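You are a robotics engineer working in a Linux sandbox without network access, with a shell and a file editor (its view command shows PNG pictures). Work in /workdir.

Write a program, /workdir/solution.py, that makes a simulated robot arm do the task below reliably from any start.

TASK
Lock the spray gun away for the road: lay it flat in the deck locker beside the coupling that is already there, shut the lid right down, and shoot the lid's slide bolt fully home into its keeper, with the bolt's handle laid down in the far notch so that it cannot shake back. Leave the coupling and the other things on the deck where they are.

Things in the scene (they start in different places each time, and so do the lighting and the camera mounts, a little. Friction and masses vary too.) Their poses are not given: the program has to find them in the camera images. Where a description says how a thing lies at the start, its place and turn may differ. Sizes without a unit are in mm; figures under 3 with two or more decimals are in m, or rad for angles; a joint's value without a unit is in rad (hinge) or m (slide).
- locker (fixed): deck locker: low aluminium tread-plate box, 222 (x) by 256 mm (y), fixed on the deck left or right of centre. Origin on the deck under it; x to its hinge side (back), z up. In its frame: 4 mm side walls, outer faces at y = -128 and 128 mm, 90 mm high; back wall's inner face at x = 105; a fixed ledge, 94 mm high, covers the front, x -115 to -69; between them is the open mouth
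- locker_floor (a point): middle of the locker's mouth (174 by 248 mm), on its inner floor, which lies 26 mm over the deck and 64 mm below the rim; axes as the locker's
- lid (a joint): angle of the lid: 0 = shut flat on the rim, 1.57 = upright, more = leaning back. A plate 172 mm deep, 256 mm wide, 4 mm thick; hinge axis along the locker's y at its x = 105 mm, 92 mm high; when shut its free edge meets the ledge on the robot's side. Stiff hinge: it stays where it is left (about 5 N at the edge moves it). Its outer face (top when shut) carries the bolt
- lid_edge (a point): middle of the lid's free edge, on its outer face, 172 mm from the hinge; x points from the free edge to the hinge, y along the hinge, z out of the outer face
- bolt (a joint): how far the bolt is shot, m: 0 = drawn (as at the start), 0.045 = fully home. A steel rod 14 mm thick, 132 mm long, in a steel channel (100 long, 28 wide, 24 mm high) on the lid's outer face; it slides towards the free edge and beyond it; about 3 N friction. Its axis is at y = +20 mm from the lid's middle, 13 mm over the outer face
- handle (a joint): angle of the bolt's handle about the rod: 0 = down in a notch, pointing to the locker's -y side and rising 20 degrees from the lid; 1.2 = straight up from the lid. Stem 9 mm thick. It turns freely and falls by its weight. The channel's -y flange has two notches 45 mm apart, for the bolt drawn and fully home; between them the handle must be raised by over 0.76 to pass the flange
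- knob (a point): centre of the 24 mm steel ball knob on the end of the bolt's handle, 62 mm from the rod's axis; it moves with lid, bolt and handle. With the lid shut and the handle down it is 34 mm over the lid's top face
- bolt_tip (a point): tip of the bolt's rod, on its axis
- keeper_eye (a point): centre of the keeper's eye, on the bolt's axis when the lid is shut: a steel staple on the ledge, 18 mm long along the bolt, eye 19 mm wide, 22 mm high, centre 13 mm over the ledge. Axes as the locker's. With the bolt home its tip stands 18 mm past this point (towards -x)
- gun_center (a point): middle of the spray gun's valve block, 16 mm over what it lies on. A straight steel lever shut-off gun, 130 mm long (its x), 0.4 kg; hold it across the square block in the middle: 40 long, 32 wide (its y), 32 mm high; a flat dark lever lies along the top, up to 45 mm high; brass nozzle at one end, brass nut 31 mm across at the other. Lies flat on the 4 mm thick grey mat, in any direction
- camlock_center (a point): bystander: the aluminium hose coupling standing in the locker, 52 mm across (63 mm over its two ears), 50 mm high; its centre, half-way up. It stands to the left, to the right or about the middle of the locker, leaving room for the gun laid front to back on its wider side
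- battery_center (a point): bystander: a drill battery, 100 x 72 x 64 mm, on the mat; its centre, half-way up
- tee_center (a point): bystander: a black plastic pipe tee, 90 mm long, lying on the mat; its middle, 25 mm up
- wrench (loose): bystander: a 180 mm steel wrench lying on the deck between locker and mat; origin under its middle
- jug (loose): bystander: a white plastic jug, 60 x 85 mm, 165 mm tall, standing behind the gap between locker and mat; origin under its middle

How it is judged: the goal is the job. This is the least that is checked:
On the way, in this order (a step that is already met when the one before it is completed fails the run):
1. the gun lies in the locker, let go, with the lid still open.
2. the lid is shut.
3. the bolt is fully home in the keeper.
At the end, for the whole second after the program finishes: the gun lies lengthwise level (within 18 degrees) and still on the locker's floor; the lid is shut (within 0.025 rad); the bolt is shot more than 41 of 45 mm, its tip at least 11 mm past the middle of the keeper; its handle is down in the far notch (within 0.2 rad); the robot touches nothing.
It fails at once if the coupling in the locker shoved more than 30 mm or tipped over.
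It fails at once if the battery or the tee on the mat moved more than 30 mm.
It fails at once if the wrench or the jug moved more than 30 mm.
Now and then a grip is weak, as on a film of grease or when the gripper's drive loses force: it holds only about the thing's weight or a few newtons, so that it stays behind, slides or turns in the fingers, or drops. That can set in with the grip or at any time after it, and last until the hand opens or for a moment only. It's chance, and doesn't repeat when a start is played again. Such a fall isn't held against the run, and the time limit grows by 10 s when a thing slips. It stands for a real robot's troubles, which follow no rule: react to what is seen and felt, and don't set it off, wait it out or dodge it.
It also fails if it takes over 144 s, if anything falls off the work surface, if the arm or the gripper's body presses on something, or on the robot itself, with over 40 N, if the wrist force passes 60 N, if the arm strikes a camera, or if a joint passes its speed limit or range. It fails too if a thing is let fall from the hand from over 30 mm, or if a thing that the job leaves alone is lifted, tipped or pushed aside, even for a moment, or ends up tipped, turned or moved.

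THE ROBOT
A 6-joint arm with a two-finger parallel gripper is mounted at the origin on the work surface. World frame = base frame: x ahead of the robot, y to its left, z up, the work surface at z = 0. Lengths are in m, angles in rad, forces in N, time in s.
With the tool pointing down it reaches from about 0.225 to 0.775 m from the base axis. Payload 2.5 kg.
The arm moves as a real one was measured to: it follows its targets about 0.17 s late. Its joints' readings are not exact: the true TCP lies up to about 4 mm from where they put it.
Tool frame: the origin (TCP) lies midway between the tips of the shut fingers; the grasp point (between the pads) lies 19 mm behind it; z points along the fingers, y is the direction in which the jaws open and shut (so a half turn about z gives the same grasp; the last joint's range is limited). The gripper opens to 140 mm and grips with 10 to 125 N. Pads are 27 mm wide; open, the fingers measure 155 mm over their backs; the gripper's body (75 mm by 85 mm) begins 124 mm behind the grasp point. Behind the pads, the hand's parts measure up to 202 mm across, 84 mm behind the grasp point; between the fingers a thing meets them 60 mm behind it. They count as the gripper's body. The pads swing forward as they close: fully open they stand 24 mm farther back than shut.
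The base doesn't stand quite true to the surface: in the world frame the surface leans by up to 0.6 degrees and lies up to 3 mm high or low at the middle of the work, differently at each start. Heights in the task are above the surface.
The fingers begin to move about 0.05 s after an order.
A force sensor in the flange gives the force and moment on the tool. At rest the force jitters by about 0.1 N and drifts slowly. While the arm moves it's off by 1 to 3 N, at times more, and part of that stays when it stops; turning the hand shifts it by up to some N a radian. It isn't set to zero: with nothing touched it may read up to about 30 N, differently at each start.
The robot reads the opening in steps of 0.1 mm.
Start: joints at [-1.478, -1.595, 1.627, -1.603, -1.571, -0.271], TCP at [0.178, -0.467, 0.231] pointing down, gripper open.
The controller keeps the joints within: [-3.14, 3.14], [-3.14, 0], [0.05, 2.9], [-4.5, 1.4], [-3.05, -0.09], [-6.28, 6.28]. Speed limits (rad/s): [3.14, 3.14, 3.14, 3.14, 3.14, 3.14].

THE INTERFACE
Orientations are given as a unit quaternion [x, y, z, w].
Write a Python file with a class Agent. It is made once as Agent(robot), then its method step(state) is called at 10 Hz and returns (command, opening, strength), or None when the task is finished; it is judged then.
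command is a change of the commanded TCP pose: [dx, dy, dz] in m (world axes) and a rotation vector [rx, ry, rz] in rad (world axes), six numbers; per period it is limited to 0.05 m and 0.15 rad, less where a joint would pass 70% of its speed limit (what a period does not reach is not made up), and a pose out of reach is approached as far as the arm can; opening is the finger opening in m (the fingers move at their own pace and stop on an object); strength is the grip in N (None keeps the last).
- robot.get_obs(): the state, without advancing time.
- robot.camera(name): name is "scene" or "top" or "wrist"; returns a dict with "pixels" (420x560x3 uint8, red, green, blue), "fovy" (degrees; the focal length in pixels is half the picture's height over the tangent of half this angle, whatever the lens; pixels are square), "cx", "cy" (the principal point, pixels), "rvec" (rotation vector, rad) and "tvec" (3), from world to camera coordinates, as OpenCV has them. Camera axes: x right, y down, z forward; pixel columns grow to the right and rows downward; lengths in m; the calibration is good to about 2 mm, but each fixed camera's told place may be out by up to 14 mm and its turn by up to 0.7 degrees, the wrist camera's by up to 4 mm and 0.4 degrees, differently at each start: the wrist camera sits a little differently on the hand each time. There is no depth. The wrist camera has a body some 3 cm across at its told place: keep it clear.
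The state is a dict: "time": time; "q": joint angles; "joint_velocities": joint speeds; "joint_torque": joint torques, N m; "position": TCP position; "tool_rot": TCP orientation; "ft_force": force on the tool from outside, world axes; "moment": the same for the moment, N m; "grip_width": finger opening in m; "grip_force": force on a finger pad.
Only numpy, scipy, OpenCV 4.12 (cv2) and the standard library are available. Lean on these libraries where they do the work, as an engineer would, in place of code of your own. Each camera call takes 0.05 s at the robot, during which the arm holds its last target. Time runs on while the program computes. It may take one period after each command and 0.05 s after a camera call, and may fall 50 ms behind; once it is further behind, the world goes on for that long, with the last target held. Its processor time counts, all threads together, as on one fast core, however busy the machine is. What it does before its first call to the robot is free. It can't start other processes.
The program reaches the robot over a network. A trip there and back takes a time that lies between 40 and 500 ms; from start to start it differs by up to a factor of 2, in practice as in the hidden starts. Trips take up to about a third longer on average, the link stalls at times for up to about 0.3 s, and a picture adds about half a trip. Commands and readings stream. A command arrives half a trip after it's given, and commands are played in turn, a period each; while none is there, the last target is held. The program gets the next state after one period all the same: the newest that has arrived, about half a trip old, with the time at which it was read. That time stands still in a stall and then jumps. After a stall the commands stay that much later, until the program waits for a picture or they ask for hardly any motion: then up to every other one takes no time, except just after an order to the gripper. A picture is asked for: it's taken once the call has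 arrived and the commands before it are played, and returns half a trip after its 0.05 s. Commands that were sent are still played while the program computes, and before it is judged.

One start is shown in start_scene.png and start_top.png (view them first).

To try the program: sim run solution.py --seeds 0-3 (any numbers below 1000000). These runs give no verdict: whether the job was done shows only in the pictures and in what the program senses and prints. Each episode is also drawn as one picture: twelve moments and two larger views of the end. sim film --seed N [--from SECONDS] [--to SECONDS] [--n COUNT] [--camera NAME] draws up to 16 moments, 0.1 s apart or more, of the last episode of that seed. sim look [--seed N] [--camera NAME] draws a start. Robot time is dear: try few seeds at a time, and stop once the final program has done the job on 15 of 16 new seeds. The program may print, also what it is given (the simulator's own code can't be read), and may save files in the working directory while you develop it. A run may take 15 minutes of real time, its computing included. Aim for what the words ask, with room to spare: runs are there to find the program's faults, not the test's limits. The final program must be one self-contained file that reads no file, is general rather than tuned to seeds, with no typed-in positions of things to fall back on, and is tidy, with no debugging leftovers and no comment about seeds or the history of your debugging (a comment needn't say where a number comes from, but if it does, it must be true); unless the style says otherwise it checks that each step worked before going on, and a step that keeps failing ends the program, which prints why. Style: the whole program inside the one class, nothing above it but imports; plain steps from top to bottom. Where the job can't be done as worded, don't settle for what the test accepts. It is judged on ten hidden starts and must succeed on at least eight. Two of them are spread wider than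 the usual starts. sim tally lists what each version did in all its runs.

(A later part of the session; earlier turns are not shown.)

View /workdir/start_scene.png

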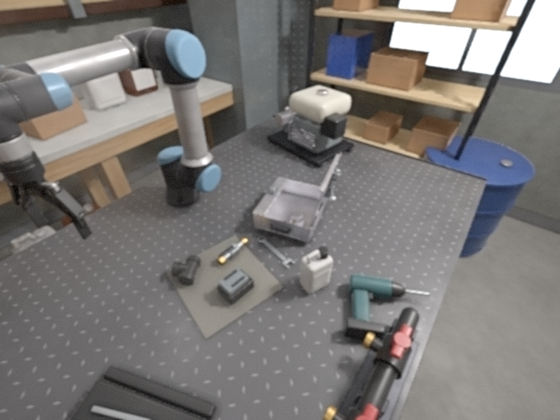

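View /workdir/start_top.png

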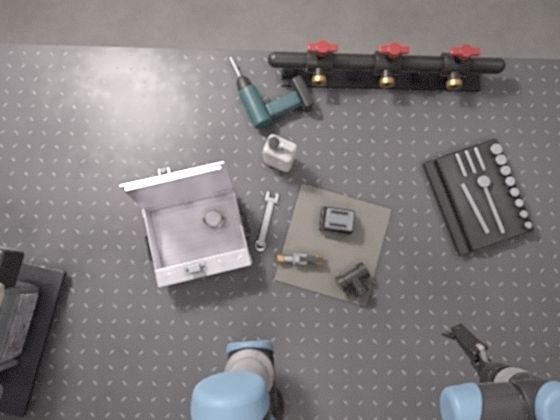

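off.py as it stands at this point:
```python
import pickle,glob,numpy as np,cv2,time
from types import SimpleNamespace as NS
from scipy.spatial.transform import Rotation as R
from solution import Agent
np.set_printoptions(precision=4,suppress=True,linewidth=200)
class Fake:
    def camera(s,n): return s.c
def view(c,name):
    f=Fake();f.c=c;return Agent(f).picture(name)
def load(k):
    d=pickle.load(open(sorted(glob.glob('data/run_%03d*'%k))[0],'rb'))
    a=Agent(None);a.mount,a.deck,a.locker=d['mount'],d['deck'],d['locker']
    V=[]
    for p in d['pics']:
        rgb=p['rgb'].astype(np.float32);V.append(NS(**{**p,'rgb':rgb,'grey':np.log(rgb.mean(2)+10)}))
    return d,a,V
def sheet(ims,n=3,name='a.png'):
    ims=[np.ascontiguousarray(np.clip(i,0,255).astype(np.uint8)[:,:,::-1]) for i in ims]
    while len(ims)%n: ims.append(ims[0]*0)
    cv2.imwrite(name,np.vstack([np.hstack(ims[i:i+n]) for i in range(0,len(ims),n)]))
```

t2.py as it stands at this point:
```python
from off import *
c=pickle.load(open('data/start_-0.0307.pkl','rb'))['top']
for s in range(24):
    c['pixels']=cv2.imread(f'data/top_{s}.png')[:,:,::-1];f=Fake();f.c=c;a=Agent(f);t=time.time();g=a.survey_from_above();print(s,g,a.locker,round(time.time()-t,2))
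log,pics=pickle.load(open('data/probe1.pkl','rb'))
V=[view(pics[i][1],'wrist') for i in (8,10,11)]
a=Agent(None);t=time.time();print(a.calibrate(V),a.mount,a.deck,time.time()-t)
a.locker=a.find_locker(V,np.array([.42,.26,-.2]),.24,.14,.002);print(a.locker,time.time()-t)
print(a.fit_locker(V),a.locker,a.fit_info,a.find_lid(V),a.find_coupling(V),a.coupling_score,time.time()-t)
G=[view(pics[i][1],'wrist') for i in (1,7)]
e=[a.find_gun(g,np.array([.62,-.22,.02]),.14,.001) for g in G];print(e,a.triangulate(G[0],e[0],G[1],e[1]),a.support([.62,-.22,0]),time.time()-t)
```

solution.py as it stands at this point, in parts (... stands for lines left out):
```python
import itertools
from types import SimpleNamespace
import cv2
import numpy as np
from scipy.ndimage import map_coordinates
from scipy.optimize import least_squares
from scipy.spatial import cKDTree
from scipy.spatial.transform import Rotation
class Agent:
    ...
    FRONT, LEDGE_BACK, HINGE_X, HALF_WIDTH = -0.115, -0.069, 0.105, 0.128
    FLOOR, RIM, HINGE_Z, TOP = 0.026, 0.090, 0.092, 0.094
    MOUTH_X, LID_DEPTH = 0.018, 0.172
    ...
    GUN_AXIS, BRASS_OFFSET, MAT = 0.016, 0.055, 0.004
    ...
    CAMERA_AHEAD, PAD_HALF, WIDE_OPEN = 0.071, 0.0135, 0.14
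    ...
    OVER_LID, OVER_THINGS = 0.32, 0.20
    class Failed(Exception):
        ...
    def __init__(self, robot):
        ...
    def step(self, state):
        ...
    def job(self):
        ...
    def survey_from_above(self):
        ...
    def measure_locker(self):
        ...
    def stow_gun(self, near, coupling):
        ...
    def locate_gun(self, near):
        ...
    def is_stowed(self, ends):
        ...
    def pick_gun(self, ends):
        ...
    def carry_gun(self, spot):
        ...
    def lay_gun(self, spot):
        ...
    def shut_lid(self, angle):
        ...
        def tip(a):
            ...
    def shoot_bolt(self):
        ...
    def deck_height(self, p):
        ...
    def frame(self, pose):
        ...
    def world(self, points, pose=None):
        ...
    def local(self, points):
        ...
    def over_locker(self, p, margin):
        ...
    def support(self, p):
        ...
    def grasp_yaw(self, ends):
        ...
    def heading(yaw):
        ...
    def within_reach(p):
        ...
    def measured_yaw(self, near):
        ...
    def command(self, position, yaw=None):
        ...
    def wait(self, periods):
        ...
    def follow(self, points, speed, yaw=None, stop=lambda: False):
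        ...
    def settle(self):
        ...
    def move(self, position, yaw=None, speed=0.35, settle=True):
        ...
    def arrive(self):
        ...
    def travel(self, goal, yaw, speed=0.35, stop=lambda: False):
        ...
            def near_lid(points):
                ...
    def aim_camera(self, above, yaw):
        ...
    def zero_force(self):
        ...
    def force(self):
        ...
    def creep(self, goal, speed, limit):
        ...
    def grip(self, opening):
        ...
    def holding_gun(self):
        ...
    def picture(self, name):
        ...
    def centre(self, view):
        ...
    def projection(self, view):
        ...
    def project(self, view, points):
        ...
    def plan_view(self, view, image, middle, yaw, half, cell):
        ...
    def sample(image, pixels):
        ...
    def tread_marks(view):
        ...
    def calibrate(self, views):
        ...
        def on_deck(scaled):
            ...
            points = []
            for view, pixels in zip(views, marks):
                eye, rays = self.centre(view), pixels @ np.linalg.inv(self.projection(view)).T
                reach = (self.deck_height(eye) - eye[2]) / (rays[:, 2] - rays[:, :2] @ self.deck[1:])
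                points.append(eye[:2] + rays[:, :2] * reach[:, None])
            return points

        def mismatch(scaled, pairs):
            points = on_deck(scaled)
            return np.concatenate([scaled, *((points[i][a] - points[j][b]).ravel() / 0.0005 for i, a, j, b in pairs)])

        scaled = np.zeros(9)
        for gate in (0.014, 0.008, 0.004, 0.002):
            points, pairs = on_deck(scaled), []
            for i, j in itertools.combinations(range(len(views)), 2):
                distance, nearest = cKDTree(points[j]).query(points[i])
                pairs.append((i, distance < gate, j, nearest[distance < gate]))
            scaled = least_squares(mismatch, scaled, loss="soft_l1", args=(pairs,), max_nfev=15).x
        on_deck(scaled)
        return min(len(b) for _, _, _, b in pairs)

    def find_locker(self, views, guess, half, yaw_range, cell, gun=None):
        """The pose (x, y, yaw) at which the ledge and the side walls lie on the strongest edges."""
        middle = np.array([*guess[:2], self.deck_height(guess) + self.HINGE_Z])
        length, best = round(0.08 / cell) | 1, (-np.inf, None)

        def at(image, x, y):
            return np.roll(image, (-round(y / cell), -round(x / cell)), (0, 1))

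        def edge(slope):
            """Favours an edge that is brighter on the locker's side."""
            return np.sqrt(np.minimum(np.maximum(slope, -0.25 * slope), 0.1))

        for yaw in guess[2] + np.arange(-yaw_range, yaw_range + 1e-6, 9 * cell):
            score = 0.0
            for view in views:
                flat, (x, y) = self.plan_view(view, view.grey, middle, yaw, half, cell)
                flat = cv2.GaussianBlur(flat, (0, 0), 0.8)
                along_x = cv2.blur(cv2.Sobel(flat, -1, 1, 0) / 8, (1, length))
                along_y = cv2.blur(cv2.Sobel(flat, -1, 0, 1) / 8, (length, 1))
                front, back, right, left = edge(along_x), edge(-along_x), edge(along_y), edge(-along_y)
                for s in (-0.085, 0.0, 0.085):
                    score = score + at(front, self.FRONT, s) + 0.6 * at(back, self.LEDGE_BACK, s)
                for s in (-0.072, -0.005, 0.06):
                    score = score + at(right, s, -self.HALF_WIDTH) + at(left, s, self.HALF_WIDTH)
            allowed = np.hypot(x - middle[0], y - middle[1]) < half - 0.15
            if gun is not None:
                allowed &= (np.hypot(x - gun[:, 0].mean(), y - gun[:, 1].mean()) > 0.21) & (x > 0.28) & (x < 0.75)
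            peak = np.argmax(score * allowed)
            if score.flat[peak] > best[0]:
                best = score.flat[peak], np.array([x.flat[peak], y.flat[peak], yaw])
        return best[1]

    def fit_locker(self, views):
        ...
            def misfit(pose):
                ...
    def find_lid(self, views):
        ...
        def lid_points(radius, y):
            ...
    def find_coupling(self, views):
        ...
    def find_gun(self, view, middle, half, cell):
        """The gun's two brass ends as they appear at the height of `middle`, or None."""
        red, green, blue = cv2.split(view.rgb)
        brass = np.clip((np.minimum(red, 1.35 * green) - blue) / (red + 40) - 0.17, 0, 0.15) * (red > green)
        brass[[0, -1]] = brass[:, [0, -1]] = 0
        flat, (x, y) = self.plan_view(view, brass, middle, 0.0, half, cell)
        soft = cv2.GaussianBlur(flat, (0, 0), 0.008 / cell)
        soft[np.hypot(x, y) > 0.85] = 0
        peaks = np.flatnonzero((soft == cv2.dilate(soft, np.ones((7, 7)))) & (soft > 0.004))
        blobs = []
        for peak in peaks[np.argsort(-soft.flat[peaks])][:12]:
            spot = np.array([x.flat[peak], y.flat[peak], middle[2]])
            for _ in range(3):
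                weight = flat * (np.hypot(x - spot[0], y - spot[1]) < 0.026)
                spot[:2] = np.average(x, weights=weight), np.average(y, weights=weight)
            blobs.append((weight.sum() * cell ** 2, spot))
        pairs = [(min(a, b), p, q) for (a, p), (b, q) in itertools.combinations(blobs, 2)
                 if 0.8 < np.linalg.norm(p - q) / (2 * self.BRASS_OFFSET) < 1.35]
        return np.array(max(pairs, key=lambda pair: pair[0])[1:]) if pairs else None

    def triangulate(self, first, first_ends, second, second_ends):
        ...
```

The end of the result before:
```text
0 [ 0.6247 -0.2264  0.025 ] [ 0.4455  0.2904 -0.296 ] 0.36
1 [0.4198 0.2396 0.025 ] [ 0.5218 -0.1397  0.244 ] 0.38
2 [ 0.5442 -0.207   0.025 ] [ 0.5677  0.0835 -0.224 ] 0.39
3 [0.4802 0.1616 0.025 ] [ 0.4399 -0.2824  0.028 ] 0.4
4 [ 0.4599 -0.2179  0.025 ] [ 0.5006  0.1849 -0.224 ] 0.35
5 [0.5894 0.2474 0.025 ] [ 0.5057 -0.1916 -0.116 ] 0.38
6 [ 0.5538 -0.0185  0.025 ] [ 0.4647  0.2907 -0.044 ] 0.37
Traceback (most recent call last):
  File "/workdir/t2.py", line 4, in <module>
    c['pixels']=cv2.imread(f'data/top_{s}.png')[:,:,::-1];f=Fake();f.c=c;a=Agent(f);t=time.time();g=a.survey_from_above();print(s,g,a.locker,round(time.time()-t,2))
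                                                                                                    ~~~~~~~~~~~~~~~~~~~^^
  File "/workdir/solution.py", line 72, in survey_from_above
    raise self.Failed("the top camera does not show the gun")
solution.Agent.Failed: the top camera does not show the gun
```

```bash
cd /workdir; cat > t3.py <<'E'
from off import *
out=[]
for s in (7,13,16,19,10,1,21,6):
    im=cv2.imread(f'data/top_{s}.png')[120:340,80:480,::-1].astype(np.float32)
    r,g,b=cv2.split(im);y=(np.minimum(r,1.35*g)-b)/(r+40)
    bg=cv2.morphologyEx(cv2.GaussianBlur(y,(0,0),1),cv2.MORPH_OPEN,np.ones((15,15)))
    print(s,np.percentile(y,[50,90,99,99.9,100]))
    out+=[im,np.dstack([y*700]*3),np.dstack([(y-bg)*1000]*3)]
sheet(out)
E
python3 t3.py
```

View /workdir/a.png

```text
7 [0.0179 0.0327 0.0719 0.1676 0.2937]
13 [0.0236 0.0398 0.0748 0.1729 0.2949]
16 [0.018  0.0343 0.0697 0.1747 0.3014]
19 [0.0214 0.0385 0.0733 0.1711 0.2892]
10 [0.0276 0.0465 0.0825 0.1936 0.3052]
1 [0.0283 0.0513 0.0823 0.1832 0.3132]
21 [0.0464 0.0643 0.0986 0.2069 0.3116]
6 [0.0397 0.0621 0.0938 0.2044 0.2837]
```

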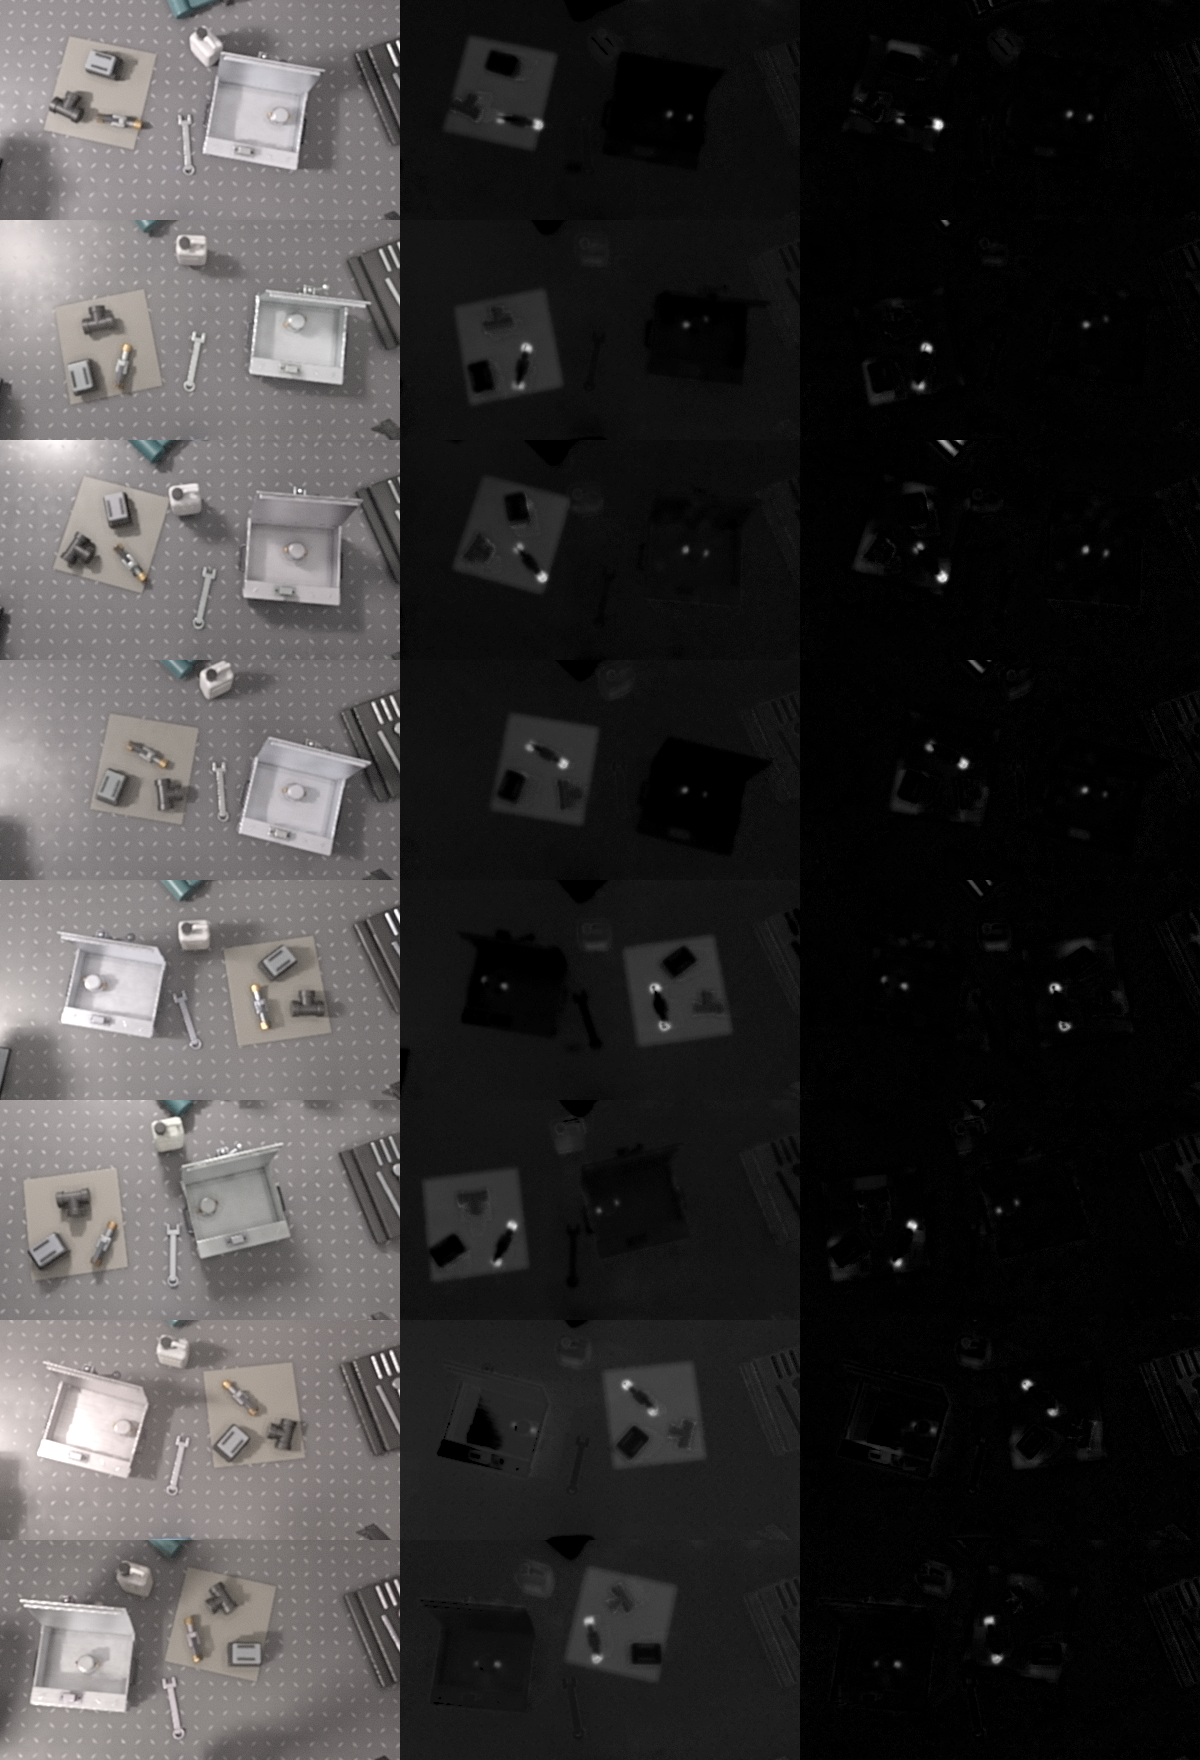

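```bash
cd /workdir; python3 - <<'E'
s=open('solution.py').read()
s=s.replace("""        brass = np.clip((np.minimum(red, 1.35 * green) - blue) / (red + 40) - 0.17, 0, 0.15) * (red > green)
""","""        yellow = (np.minimum(red, 1.35 * green) - blue) / (red + 40)
        mat_level = 0.2 if view.wrist else float(np.median(yellow)) + 0.08
        brass = np.clip(yellow - mat_level, 0, 0.15) * (red > green)
""")
open('solution.py','w').write(s)
E
OMP_NUM_THREADS=1 python3 t2.py
```

```text
0 [ 0.6259 -0.2258  0.025 ] [ 0.4455  0.2904 -0.296 ] 0.38
1 [0.4201 0.2401 0.025 ] [ 0.5218 -0.1397  0.244 ] 0.35
2 [ 0.5442 -0.2068  0.025 ] [ 0.5677  0.0835 -0.224 ] 0.34
3 [0.481  0.1637 0.025 ] [ 0.4399 -0.2824  0.028 ] 0.33
4 [ 0.4604 -0.2158  0.025 ] [ 0.5006  0.1849 -0.224 ] 0.35
5 [0.5903 0.2492 0.025 ] [ 0.5057 -0.1916 -0.116 ] 0.35
6 [ 0.5538 -0.0184  0.025 ] [ 0.4647  0.2907 -0.044 ] 0.34
7 [0.484  0.2013 0.025 ] [ 0.4826 -0.1965 -0.188 ] 0.36
8 [ 0.4204 -0.1478  0.025 ] [0.4947 0.2145 0.136 ] 0.37
9 [0.61   0.3374 0.025 ] [ 0.4648 -0.2897  0.172 ] 0.37
10 [ 0.4729 -0.2171  0.025 ] [ 0.5142  0.2047 -0.188 ] 0.35
11 [ 0.7119 -0.2168  0.025 ] [ 0.5381  0.2394 -0.26  ] 0.37
12 [0.5434 0.3089 0.025 ] [ 0.5479 -0.217  -0.188 ] 0.38
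13 [0.4122 0.1862 0.025 ] [ 0.4909 -0.3188 -0.116 ] 0.37
14 [0.6568 0.1301 0.025 ] [ 0.4553 -0.3325  0.208 ] 0.38
15 [ 0.4357 -0.2847  0.025 ] [ 0.5101  0.3346 -0.224 ] 0.37
16 [0.485  0.1669 0.025 ] [ 0.4848 -0.302  -0.116 ] 0.37
17 [ 0.4017 -0.3753  0.025 ] [ 0.4926  0.2488 -0.116 ] 0.36
18 [0.5416 0.3221 0.025 ] [ 0.4975 -0.3149 -0.224 ] 0.36
19 [0.5656 0.1216 0.025 ] [ 0.4205 -0.2964 -0.26  ] 0.35
20 [0.4645 0.1491 0.025 ] [ 0.462  -0.2555 -0.008 ] 0.37
21 [ 0.6191 -0.1585  0.025 ] [ 0.5201  0.2649 -0.26  ] 0.36
22 [0.6884 0.2334 0.025 ] [ 0.4795 -0.2774  0.1   ] 0.39
23 [ 0.452  -0.0851  0.025 ] [ 0.463   0.2181 -0.224 ] 0.39
50 [-0.0032 -0.0023  0.0019  0.0026  0.0131 -0.0365] [ 0.0073 -0.0005  0.0177] 0.17305350303649902
[ 0.4366  0.2869 -0.232 ] 0.3435401916503906
True [ 0.4383  0.2887 -0.2302] [(np.int64(75), np.float64(0.0)), (np.int64(53), np.float64(0.85)), (np.int64(52), np.float64(1.09))] 1.6949999999999894 [0.027  0.022  0.0757] 0.6300056519111136 0.4996662139892578
[array([[ 0.6256, -0.2773,  0.02  ],
       [ 0.6275, -0.1616,  0.02  ]]), array([[ 0.626 , -0.2783,  0.02  ],
       [ 0.6263, -0.162 ,  0.02  ]])] [[ 0.6256 -0.2768  0.0256]
 [ 0.6273 -0.1603  0.0078]] 0.007342140554139915 0.5782482624053955
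```

```bash
cd /workdir; python3 - <<'E'
s=open('solution.py').read()
a=s.index("        def mismatch(scaled, pairs):");b=s.index("    def find_locker(")
s=s[:a]+'''        def mismatch(scaled, pairs):
            points = on_deck(scaled)
            gaps = [(points[i] - points[j][nearest]) * weight[:, None] for i, j, nearest, weight in pairs]
            return np.r_[scaled, np.vstack(gaps).ravel()]

        scaled = np.zeros(9)
        for gate in (0.018, 0.009, 0.005, 0.003, 0.002):
            points, pairs = on_deck(scaled), []
            for i, j in itertools.combinations(range(len(views)), 2):
                distance, nearest = cKDTree(points[j]).query(points[i])
                weight = np.maximum(1 - (distance / gate) ** 2, 0)
                # The marks of a pair share the arm's error, so a pair counts as one measurement.
                pairs.append((i, j, nearest, weight / np.sqrt(weight @ weight + 5) / 0.0002))
            scaled = least_squares(mismatch, scaled, args=(pairs,), max_nfev=6).x
        on_deck(scaled)
        return min(np.count_nonzero(pair[3]) for pair in pairs)

'''+s[b:]
open('solution.py','w').write(s)
E
sed -i 's/range(24)/range(0)/' t2.py; OMP_NUM_THREADS=1 python3 t2.py; sed -i 's/(8,10,11)/(8,9,10,11,12,13)/' t2.py;  python3 t2.py
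```

```text
50 [-0.003  -0.0031  0.0002  0.0022  0.0051 -0.0012] [ 0.0016 -0.0014  0.0114] 0.11715817451477051
[ 0.4362  0.2887 -0.268 ] 0.22190427780151367
True [ 0.4361  0.2888 -0.2645] [(np.int64(75), np.float64(-0.04)), (np.int64(48), np.float64(-1.41)), (np.int64(37), np.float64(-1.71))] 1.7299999999999887 [0.031  0.023  0.0758] 0.6465445966787118 0.32033467292785645
[array([[ 0.624 , -0.2774,  0.02  ],
       [ 0.63  , -0.1616,  0.02  ]]), array([[ 0.6239, -0.2783,  0.02  ],
       [ 0.6284, -0.1617,  0.02  ]])] [[ 0.6239 -0.2778  0.0206]
 [ 0.6297 -0.1601  0.007 ]] 0.0029408009647910777 0.36855530738830566
8 [-0.0036 -0.003   0.0002  0.0025  0.0062 -0.0024] [ 0.0015 -0.0054  0.0132] 0.32443857192993164
[ 0.4362  0.2887 -0.268 ] 0.5205404758453369
True [ 0.4361  0.289  -0.2642] [(np.int64(123), np.float64(0.0)), (np.int64(93), np.float64(-1.2)), (np.int64(89), np.float64(-1.21))] 1.7249999999999888 [0.031  0.022  0.0759] 0.6101817533423629 0.7129201889038086
[array([[ 0.624 , -0.2773,  0.02  ],
       [ 0.6299, -0.1614,  0.02  ]]), array([[ 0.6238, -0.2783,  0.02  ],
       [ 0.6281, -0.1617,  0.02  ]])] [[ 0.624  -0.2783  0.0173]
 [ 0.6296 -0.1596  0.0037]] 0.0019567594725799116 0.7581040859222412
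```

```bash
cd /workdir; cat > go.sh <<'E'
#!/bin/bash
cd /workdir; cat solution.py harness.txt $2 > dev.py; sim run dev.py --seeds $1
E
chmod +x go.sh
cat > show.py <<'E'
from off import *
import sys
d,a,V=load(int(sys.argv[1]))
print('\n'.join(d['notes']))
last=None
for st,tg,yaw,op,fz,w in d['log']:
    k='/'.join(w.split('/')[:3])
    if k!=last and len(sys.argv)==2: print('%.1f'%st['time'],k,a.local(tg),round(st['grip_width'],4))
    last=k
    if len(sys.argv)>3 and float(sys.argv[2])<=st['time']<=float(sys.argv[3]):
        Rl=a.frame(a.locker)[0]
        print('%.2f'%st['time'],(a.local(tg)*1000).round(1),(a.local(st['position'])*1000).round(1),((st['ft_force']-fz)@Rl).round(1),round(st['grip_width']*1000,1),round(st['grip_force'],1),w[-40:])
sheet([v.rgb for v in V],4)
E
./go.sh 0; python3 show.py 0
```

View /workdir/a.png

```text
seed 0: ran (90.37 s, 0.55 s of it while the program computed)
  peaks (forces smoothed over 0.04 s; joint_speed as a share of its limit): {'wrist_N': 53.93, 'joint_speed': 0.43}
  printed:
    The gun did not stay in the hand; looking for it again.
    The gun did not stay in the hand; looking for it again.
    Done: gun stowed, lid shut, bolt home, handle down.
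    saved 000_999
seed 0 drawn, picture: /workdir/pics/film_4_0.png
1 run
0.0 find_gun [[ 0.6246 -0.284   0.025 ] [ 0.6272 -0.1675  0.025 ]] 
0.0 find_locker [ 0.4455  0.2904 -0.296 ] 
0.0 survey_from_above [ 0.6259 -0.2258  0.025 ] 
10.1 calibrate 41 (array([-0.0026, -0.0034,  0.0014,  0.0021,  0.0044, -0.0014]), array([0.0037, 0.0002, 0.0052]))
10.1 find_locker [ 0.4367  0.2887 -0.274 ] 
10.1 fit_locker True (array([ 0.4368,  0.2883, -0.2641]), [(np.int64(75), np.float64(0.04)), (np.int64(56), np.float64(-1.13)), (np.int64(47), np.float64(-1.27))])
10.1 find_lid 1.7299999999999887 
10.1 find_coupling [0.03   0.021  0.0759] 0.6776772229514542
14.7 find_gun [[ 0.6235 -0.2768  0.0225] [ 0.6242 -0.1617  0.0225]] 
17.7 find_gun [[ 0.6236 -0.2785  0.0225] [ 0.6287 -0.1627  0.0225]] 
17.7 triangulate [[ 0.623  -0.2768  0.026 ] [ 0.6278 -0.1617  0.0152]] (array([[ 0.3272, -0.4968,  0.0238],       [ 0.3019, -0.3844,  0.0123]]), np.float64(0.006564818911730349))
17.7 is_stowed False 
28.3 find_gun [[ 0.6217 -0.2781  0.0226] [ 0.6232 -0.1629  0.0226]] 
31.7 find_gun [[ 0.6219 -0.2795  0.0226] [ 0.6275 -0.1638  0.0226]] 
31.7 triangulate [[ 0.6213 -0.2781  0.0254] [ 0.6269 -0.1629  0.014 ]] (array([[ 0.326 , -0.4984,  0.0232],       [ 0.3013, -0.3858,  0.0112]]), np.float64(0.006558342279627648))
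31.7 is_stowed False 
42.2 find_gun [[ 0.6216 -0.2781  0.0226] [ 0.6207 -0.1629  0.0226]] 
45.3 find_gun [[ 0.6217 -0.2797  0.0226] [ 0.6255 -0.1637  0.0226]] 
45.3 triangulate [[ 0.6211 -0.2781  0.0258] [ 0.6249 -0.1628  0.0131]] (array([[ 0.3257, -0.4985,  0.0235],       [ 0.2993, -0.3862,  0.0102]]), np.float64(0.006558469655997187))
45.3 is_stowed False 
64.9 find_gun [[0.4947 0.2048 0.0468] [0.3832 0.2354 0.0468]] 
66.5 find_gun [[0.4943 0.2051 0.0468] [0.3833 0.2358 0.0468]] 
66.5 triangulate [[0.4931 0.205  0.0513] [0.3833 0.2356 0.0461]] (array([[ 0.0761, -0.0654,  0.0465],       [-0.0379, -0.0646,  0.0413]]), np.float64(0.030807848060275457))
66.5 is_stowed True 
0.0 measure_locker/move/follow [-0.053  -0.7957  0.2398] 0.14
1.2 measure_locker/aim_camera/move [-0.0526 -0.7896  0.3188] 0.14
10.1 stow_gun/locate_gun/travel [0.0832 0.0882 0.3145] 0.14
17.7 stow_gun/pick_gun/move [ 0.3143 -0.4398  0.1774] 0.14
19.7 stow_gun/pick_gun/zero_force [ 0.3145 -0.4403  0.079 ] 0.058
20.0 stow_gun/pick_gun/creep [ 0.3145 -0.4403  0.0755] 0.058
22.6 stow_gun/pick_gun/grip [ 0.3145 -0.4406  0.013 ] 0.058
23.5 stow_gun/pick_gun/move [ 0.3145 -0.4406  0.0167] 0.0309
24.9 stow_gun/carry_gun/travel [ 0.3143 -0.4397  0.1974] 0.0
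25.8 stow_gun/locate_gun/travel [ 0.3138 -0.4399  0.1974] 0.0
31.7 stow_gun/pick_gun/move [ 0.3134 -0.4413  0.1774] 0.14
33.7 stow_gun/pick_gun/zero_force [ 0.3136 -0.4418  0.079 ] 0.058
34.0 stow_gun/pick_gun/creep [ 0.3136 -0.4418  0.0755] 0.058
36.6 stow_gun/pick_gun/grip [ 0.3136 -0.4421  0.013 ] 0.058
37.7 stow_gun/pick_gun/move [ 0.3136 -0.4421  0.0167] 0.0312
39.1 stow_gun/carry_gun/travel [ 0.3134 -0.4412  0.1974] 0.0
39.8 stow_gun/locate_gun/travel [ 0.3129 -0.4414  0.1974] 0.0
45.3 stow_gun/pick_gun/move [ 0.3123 -0.4416  0.1774] 0.14
47.4 stow_gun/pick_gun/zero_force [ 0.3124 -0.4421  0.079 ] 0.058
47.6 stow_gun/pick_gun/creep [ 0.3124 -0.4421  0.0755] 0.058
50.2 stow_gun/pick_gun/grip [ 0.3125 -0.4424  0.013 ] 0.058
51.1 stow_gun/pick_gun/move [ 0.3125 -0.4424  0.0167] 0.0309
52.4 stow_gun/carry_gun/travel [ 0.3089 -0.4392  0.1975] 0.0309
55.9 stow_gun/lay_gun/move [ 0.018  -0.066   0.1957] 0.0309
57.6 stow_gun/lay_gun/zero_force [ 0.0179 -0.0658  0.08  ] 0.0309
58.0 stow_gun/lay_gun/creep [ 0.0179 -0.0658  0.0775] 0.0309
61.7 stow_gun/lay_gun/grip [ 0.018  -0.066   0.0349] 0.0309
62.3 stow_gun/lay_gun/move [ 0.018  -0.066   0.0429] 0.0518
63.1 stow_gun/locate_gun/travel [ 0.0178 -0.0652  0.2027] 0.052
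66.5 shut_lid/travel/follow [ 0.0272 -0.0645  0.3152] 0.14
67.9 shut_lid/travel/arrive [ 0.1739 -0.0795  0.3155] 0.0322
68.7 shut_lid/move/follow [ 0.1739 -0.0796  0.3105] 0.0
69.5 shut_lid/move/arrive [ 0.174 -0.08   0.226] 0.0
70.2 shut_lid/zero_force [ 0.174 -0.08   0.226] 0.0
70.5 shut_lid/follow [ 0.1731 -0.08    0.2263] 0.0
75.5 shut_lid/settle [-0.0257 -0.08    0.107 ] 0.0
76.2 shut_lid/creep [-0.0257 -0.08    0.1066] 0.0
80.7 shut_lid/move/follow [-0.0262 -0.08    0.0984] 0.0
81.5 shoot_bolt/aim_camera/move [-0.0214 -0.0747  0.176 ] 0.0
88.3  [-0.03    0.121   0.1696] 0.14
```

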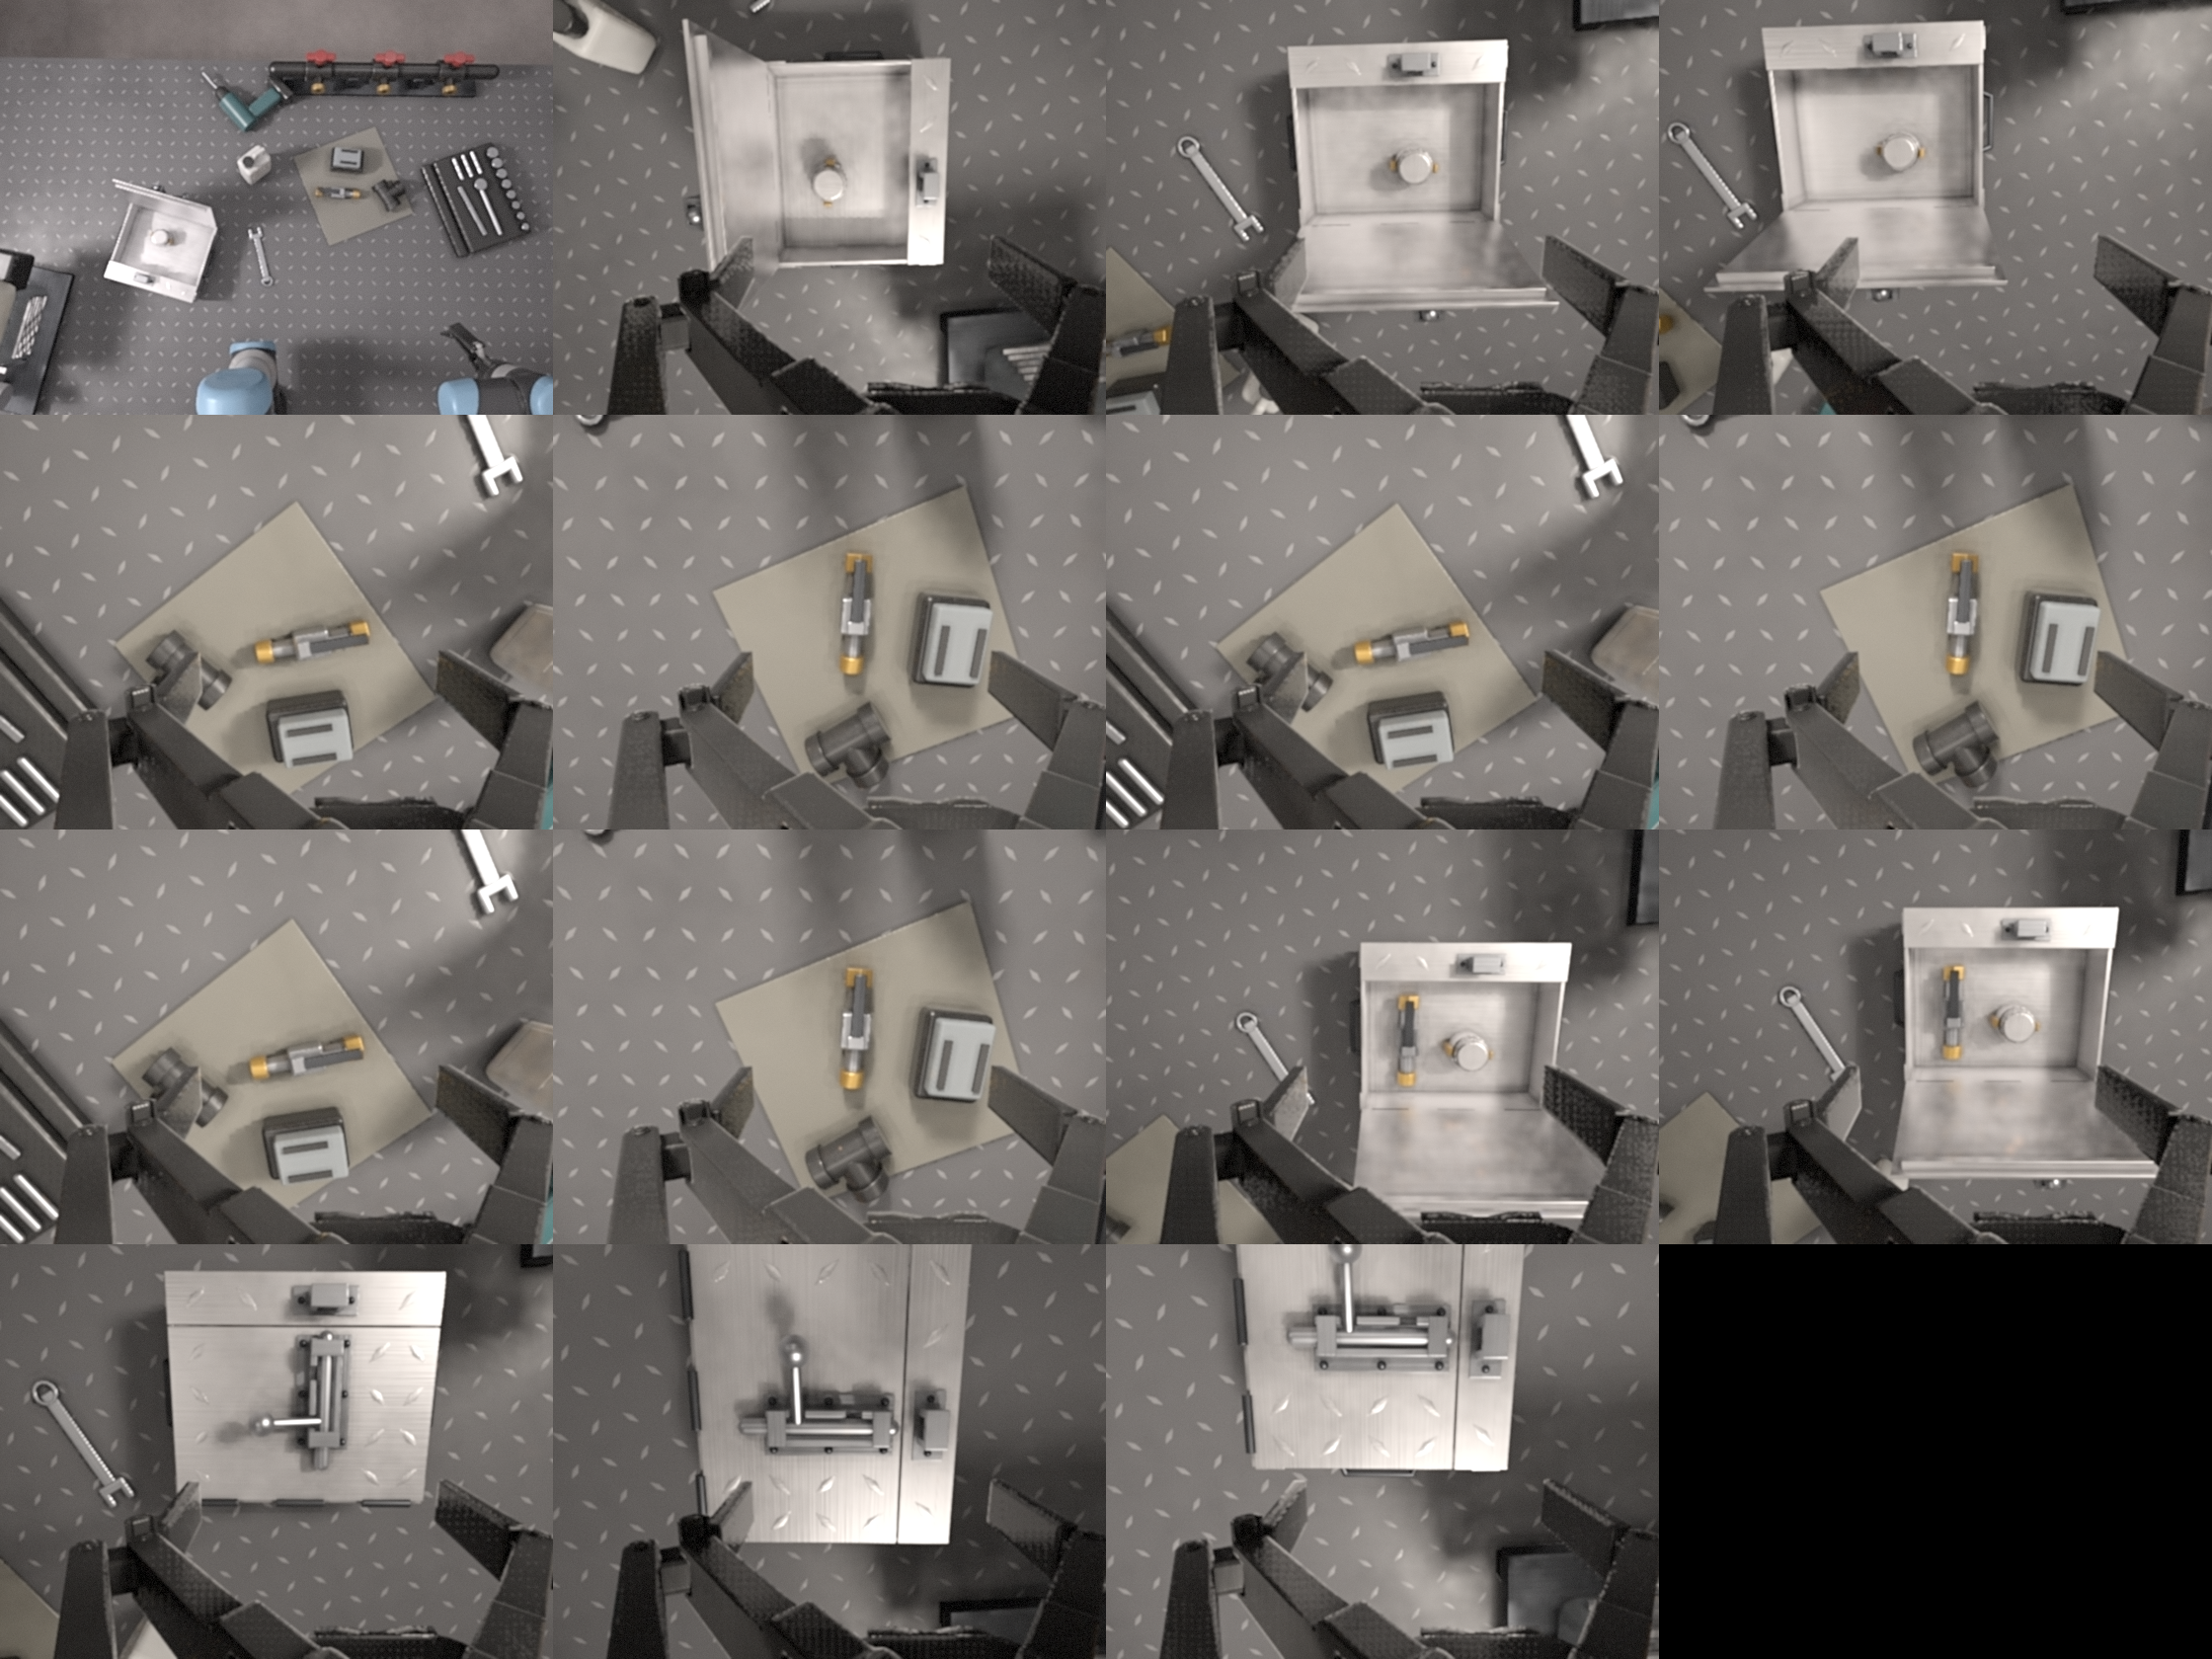

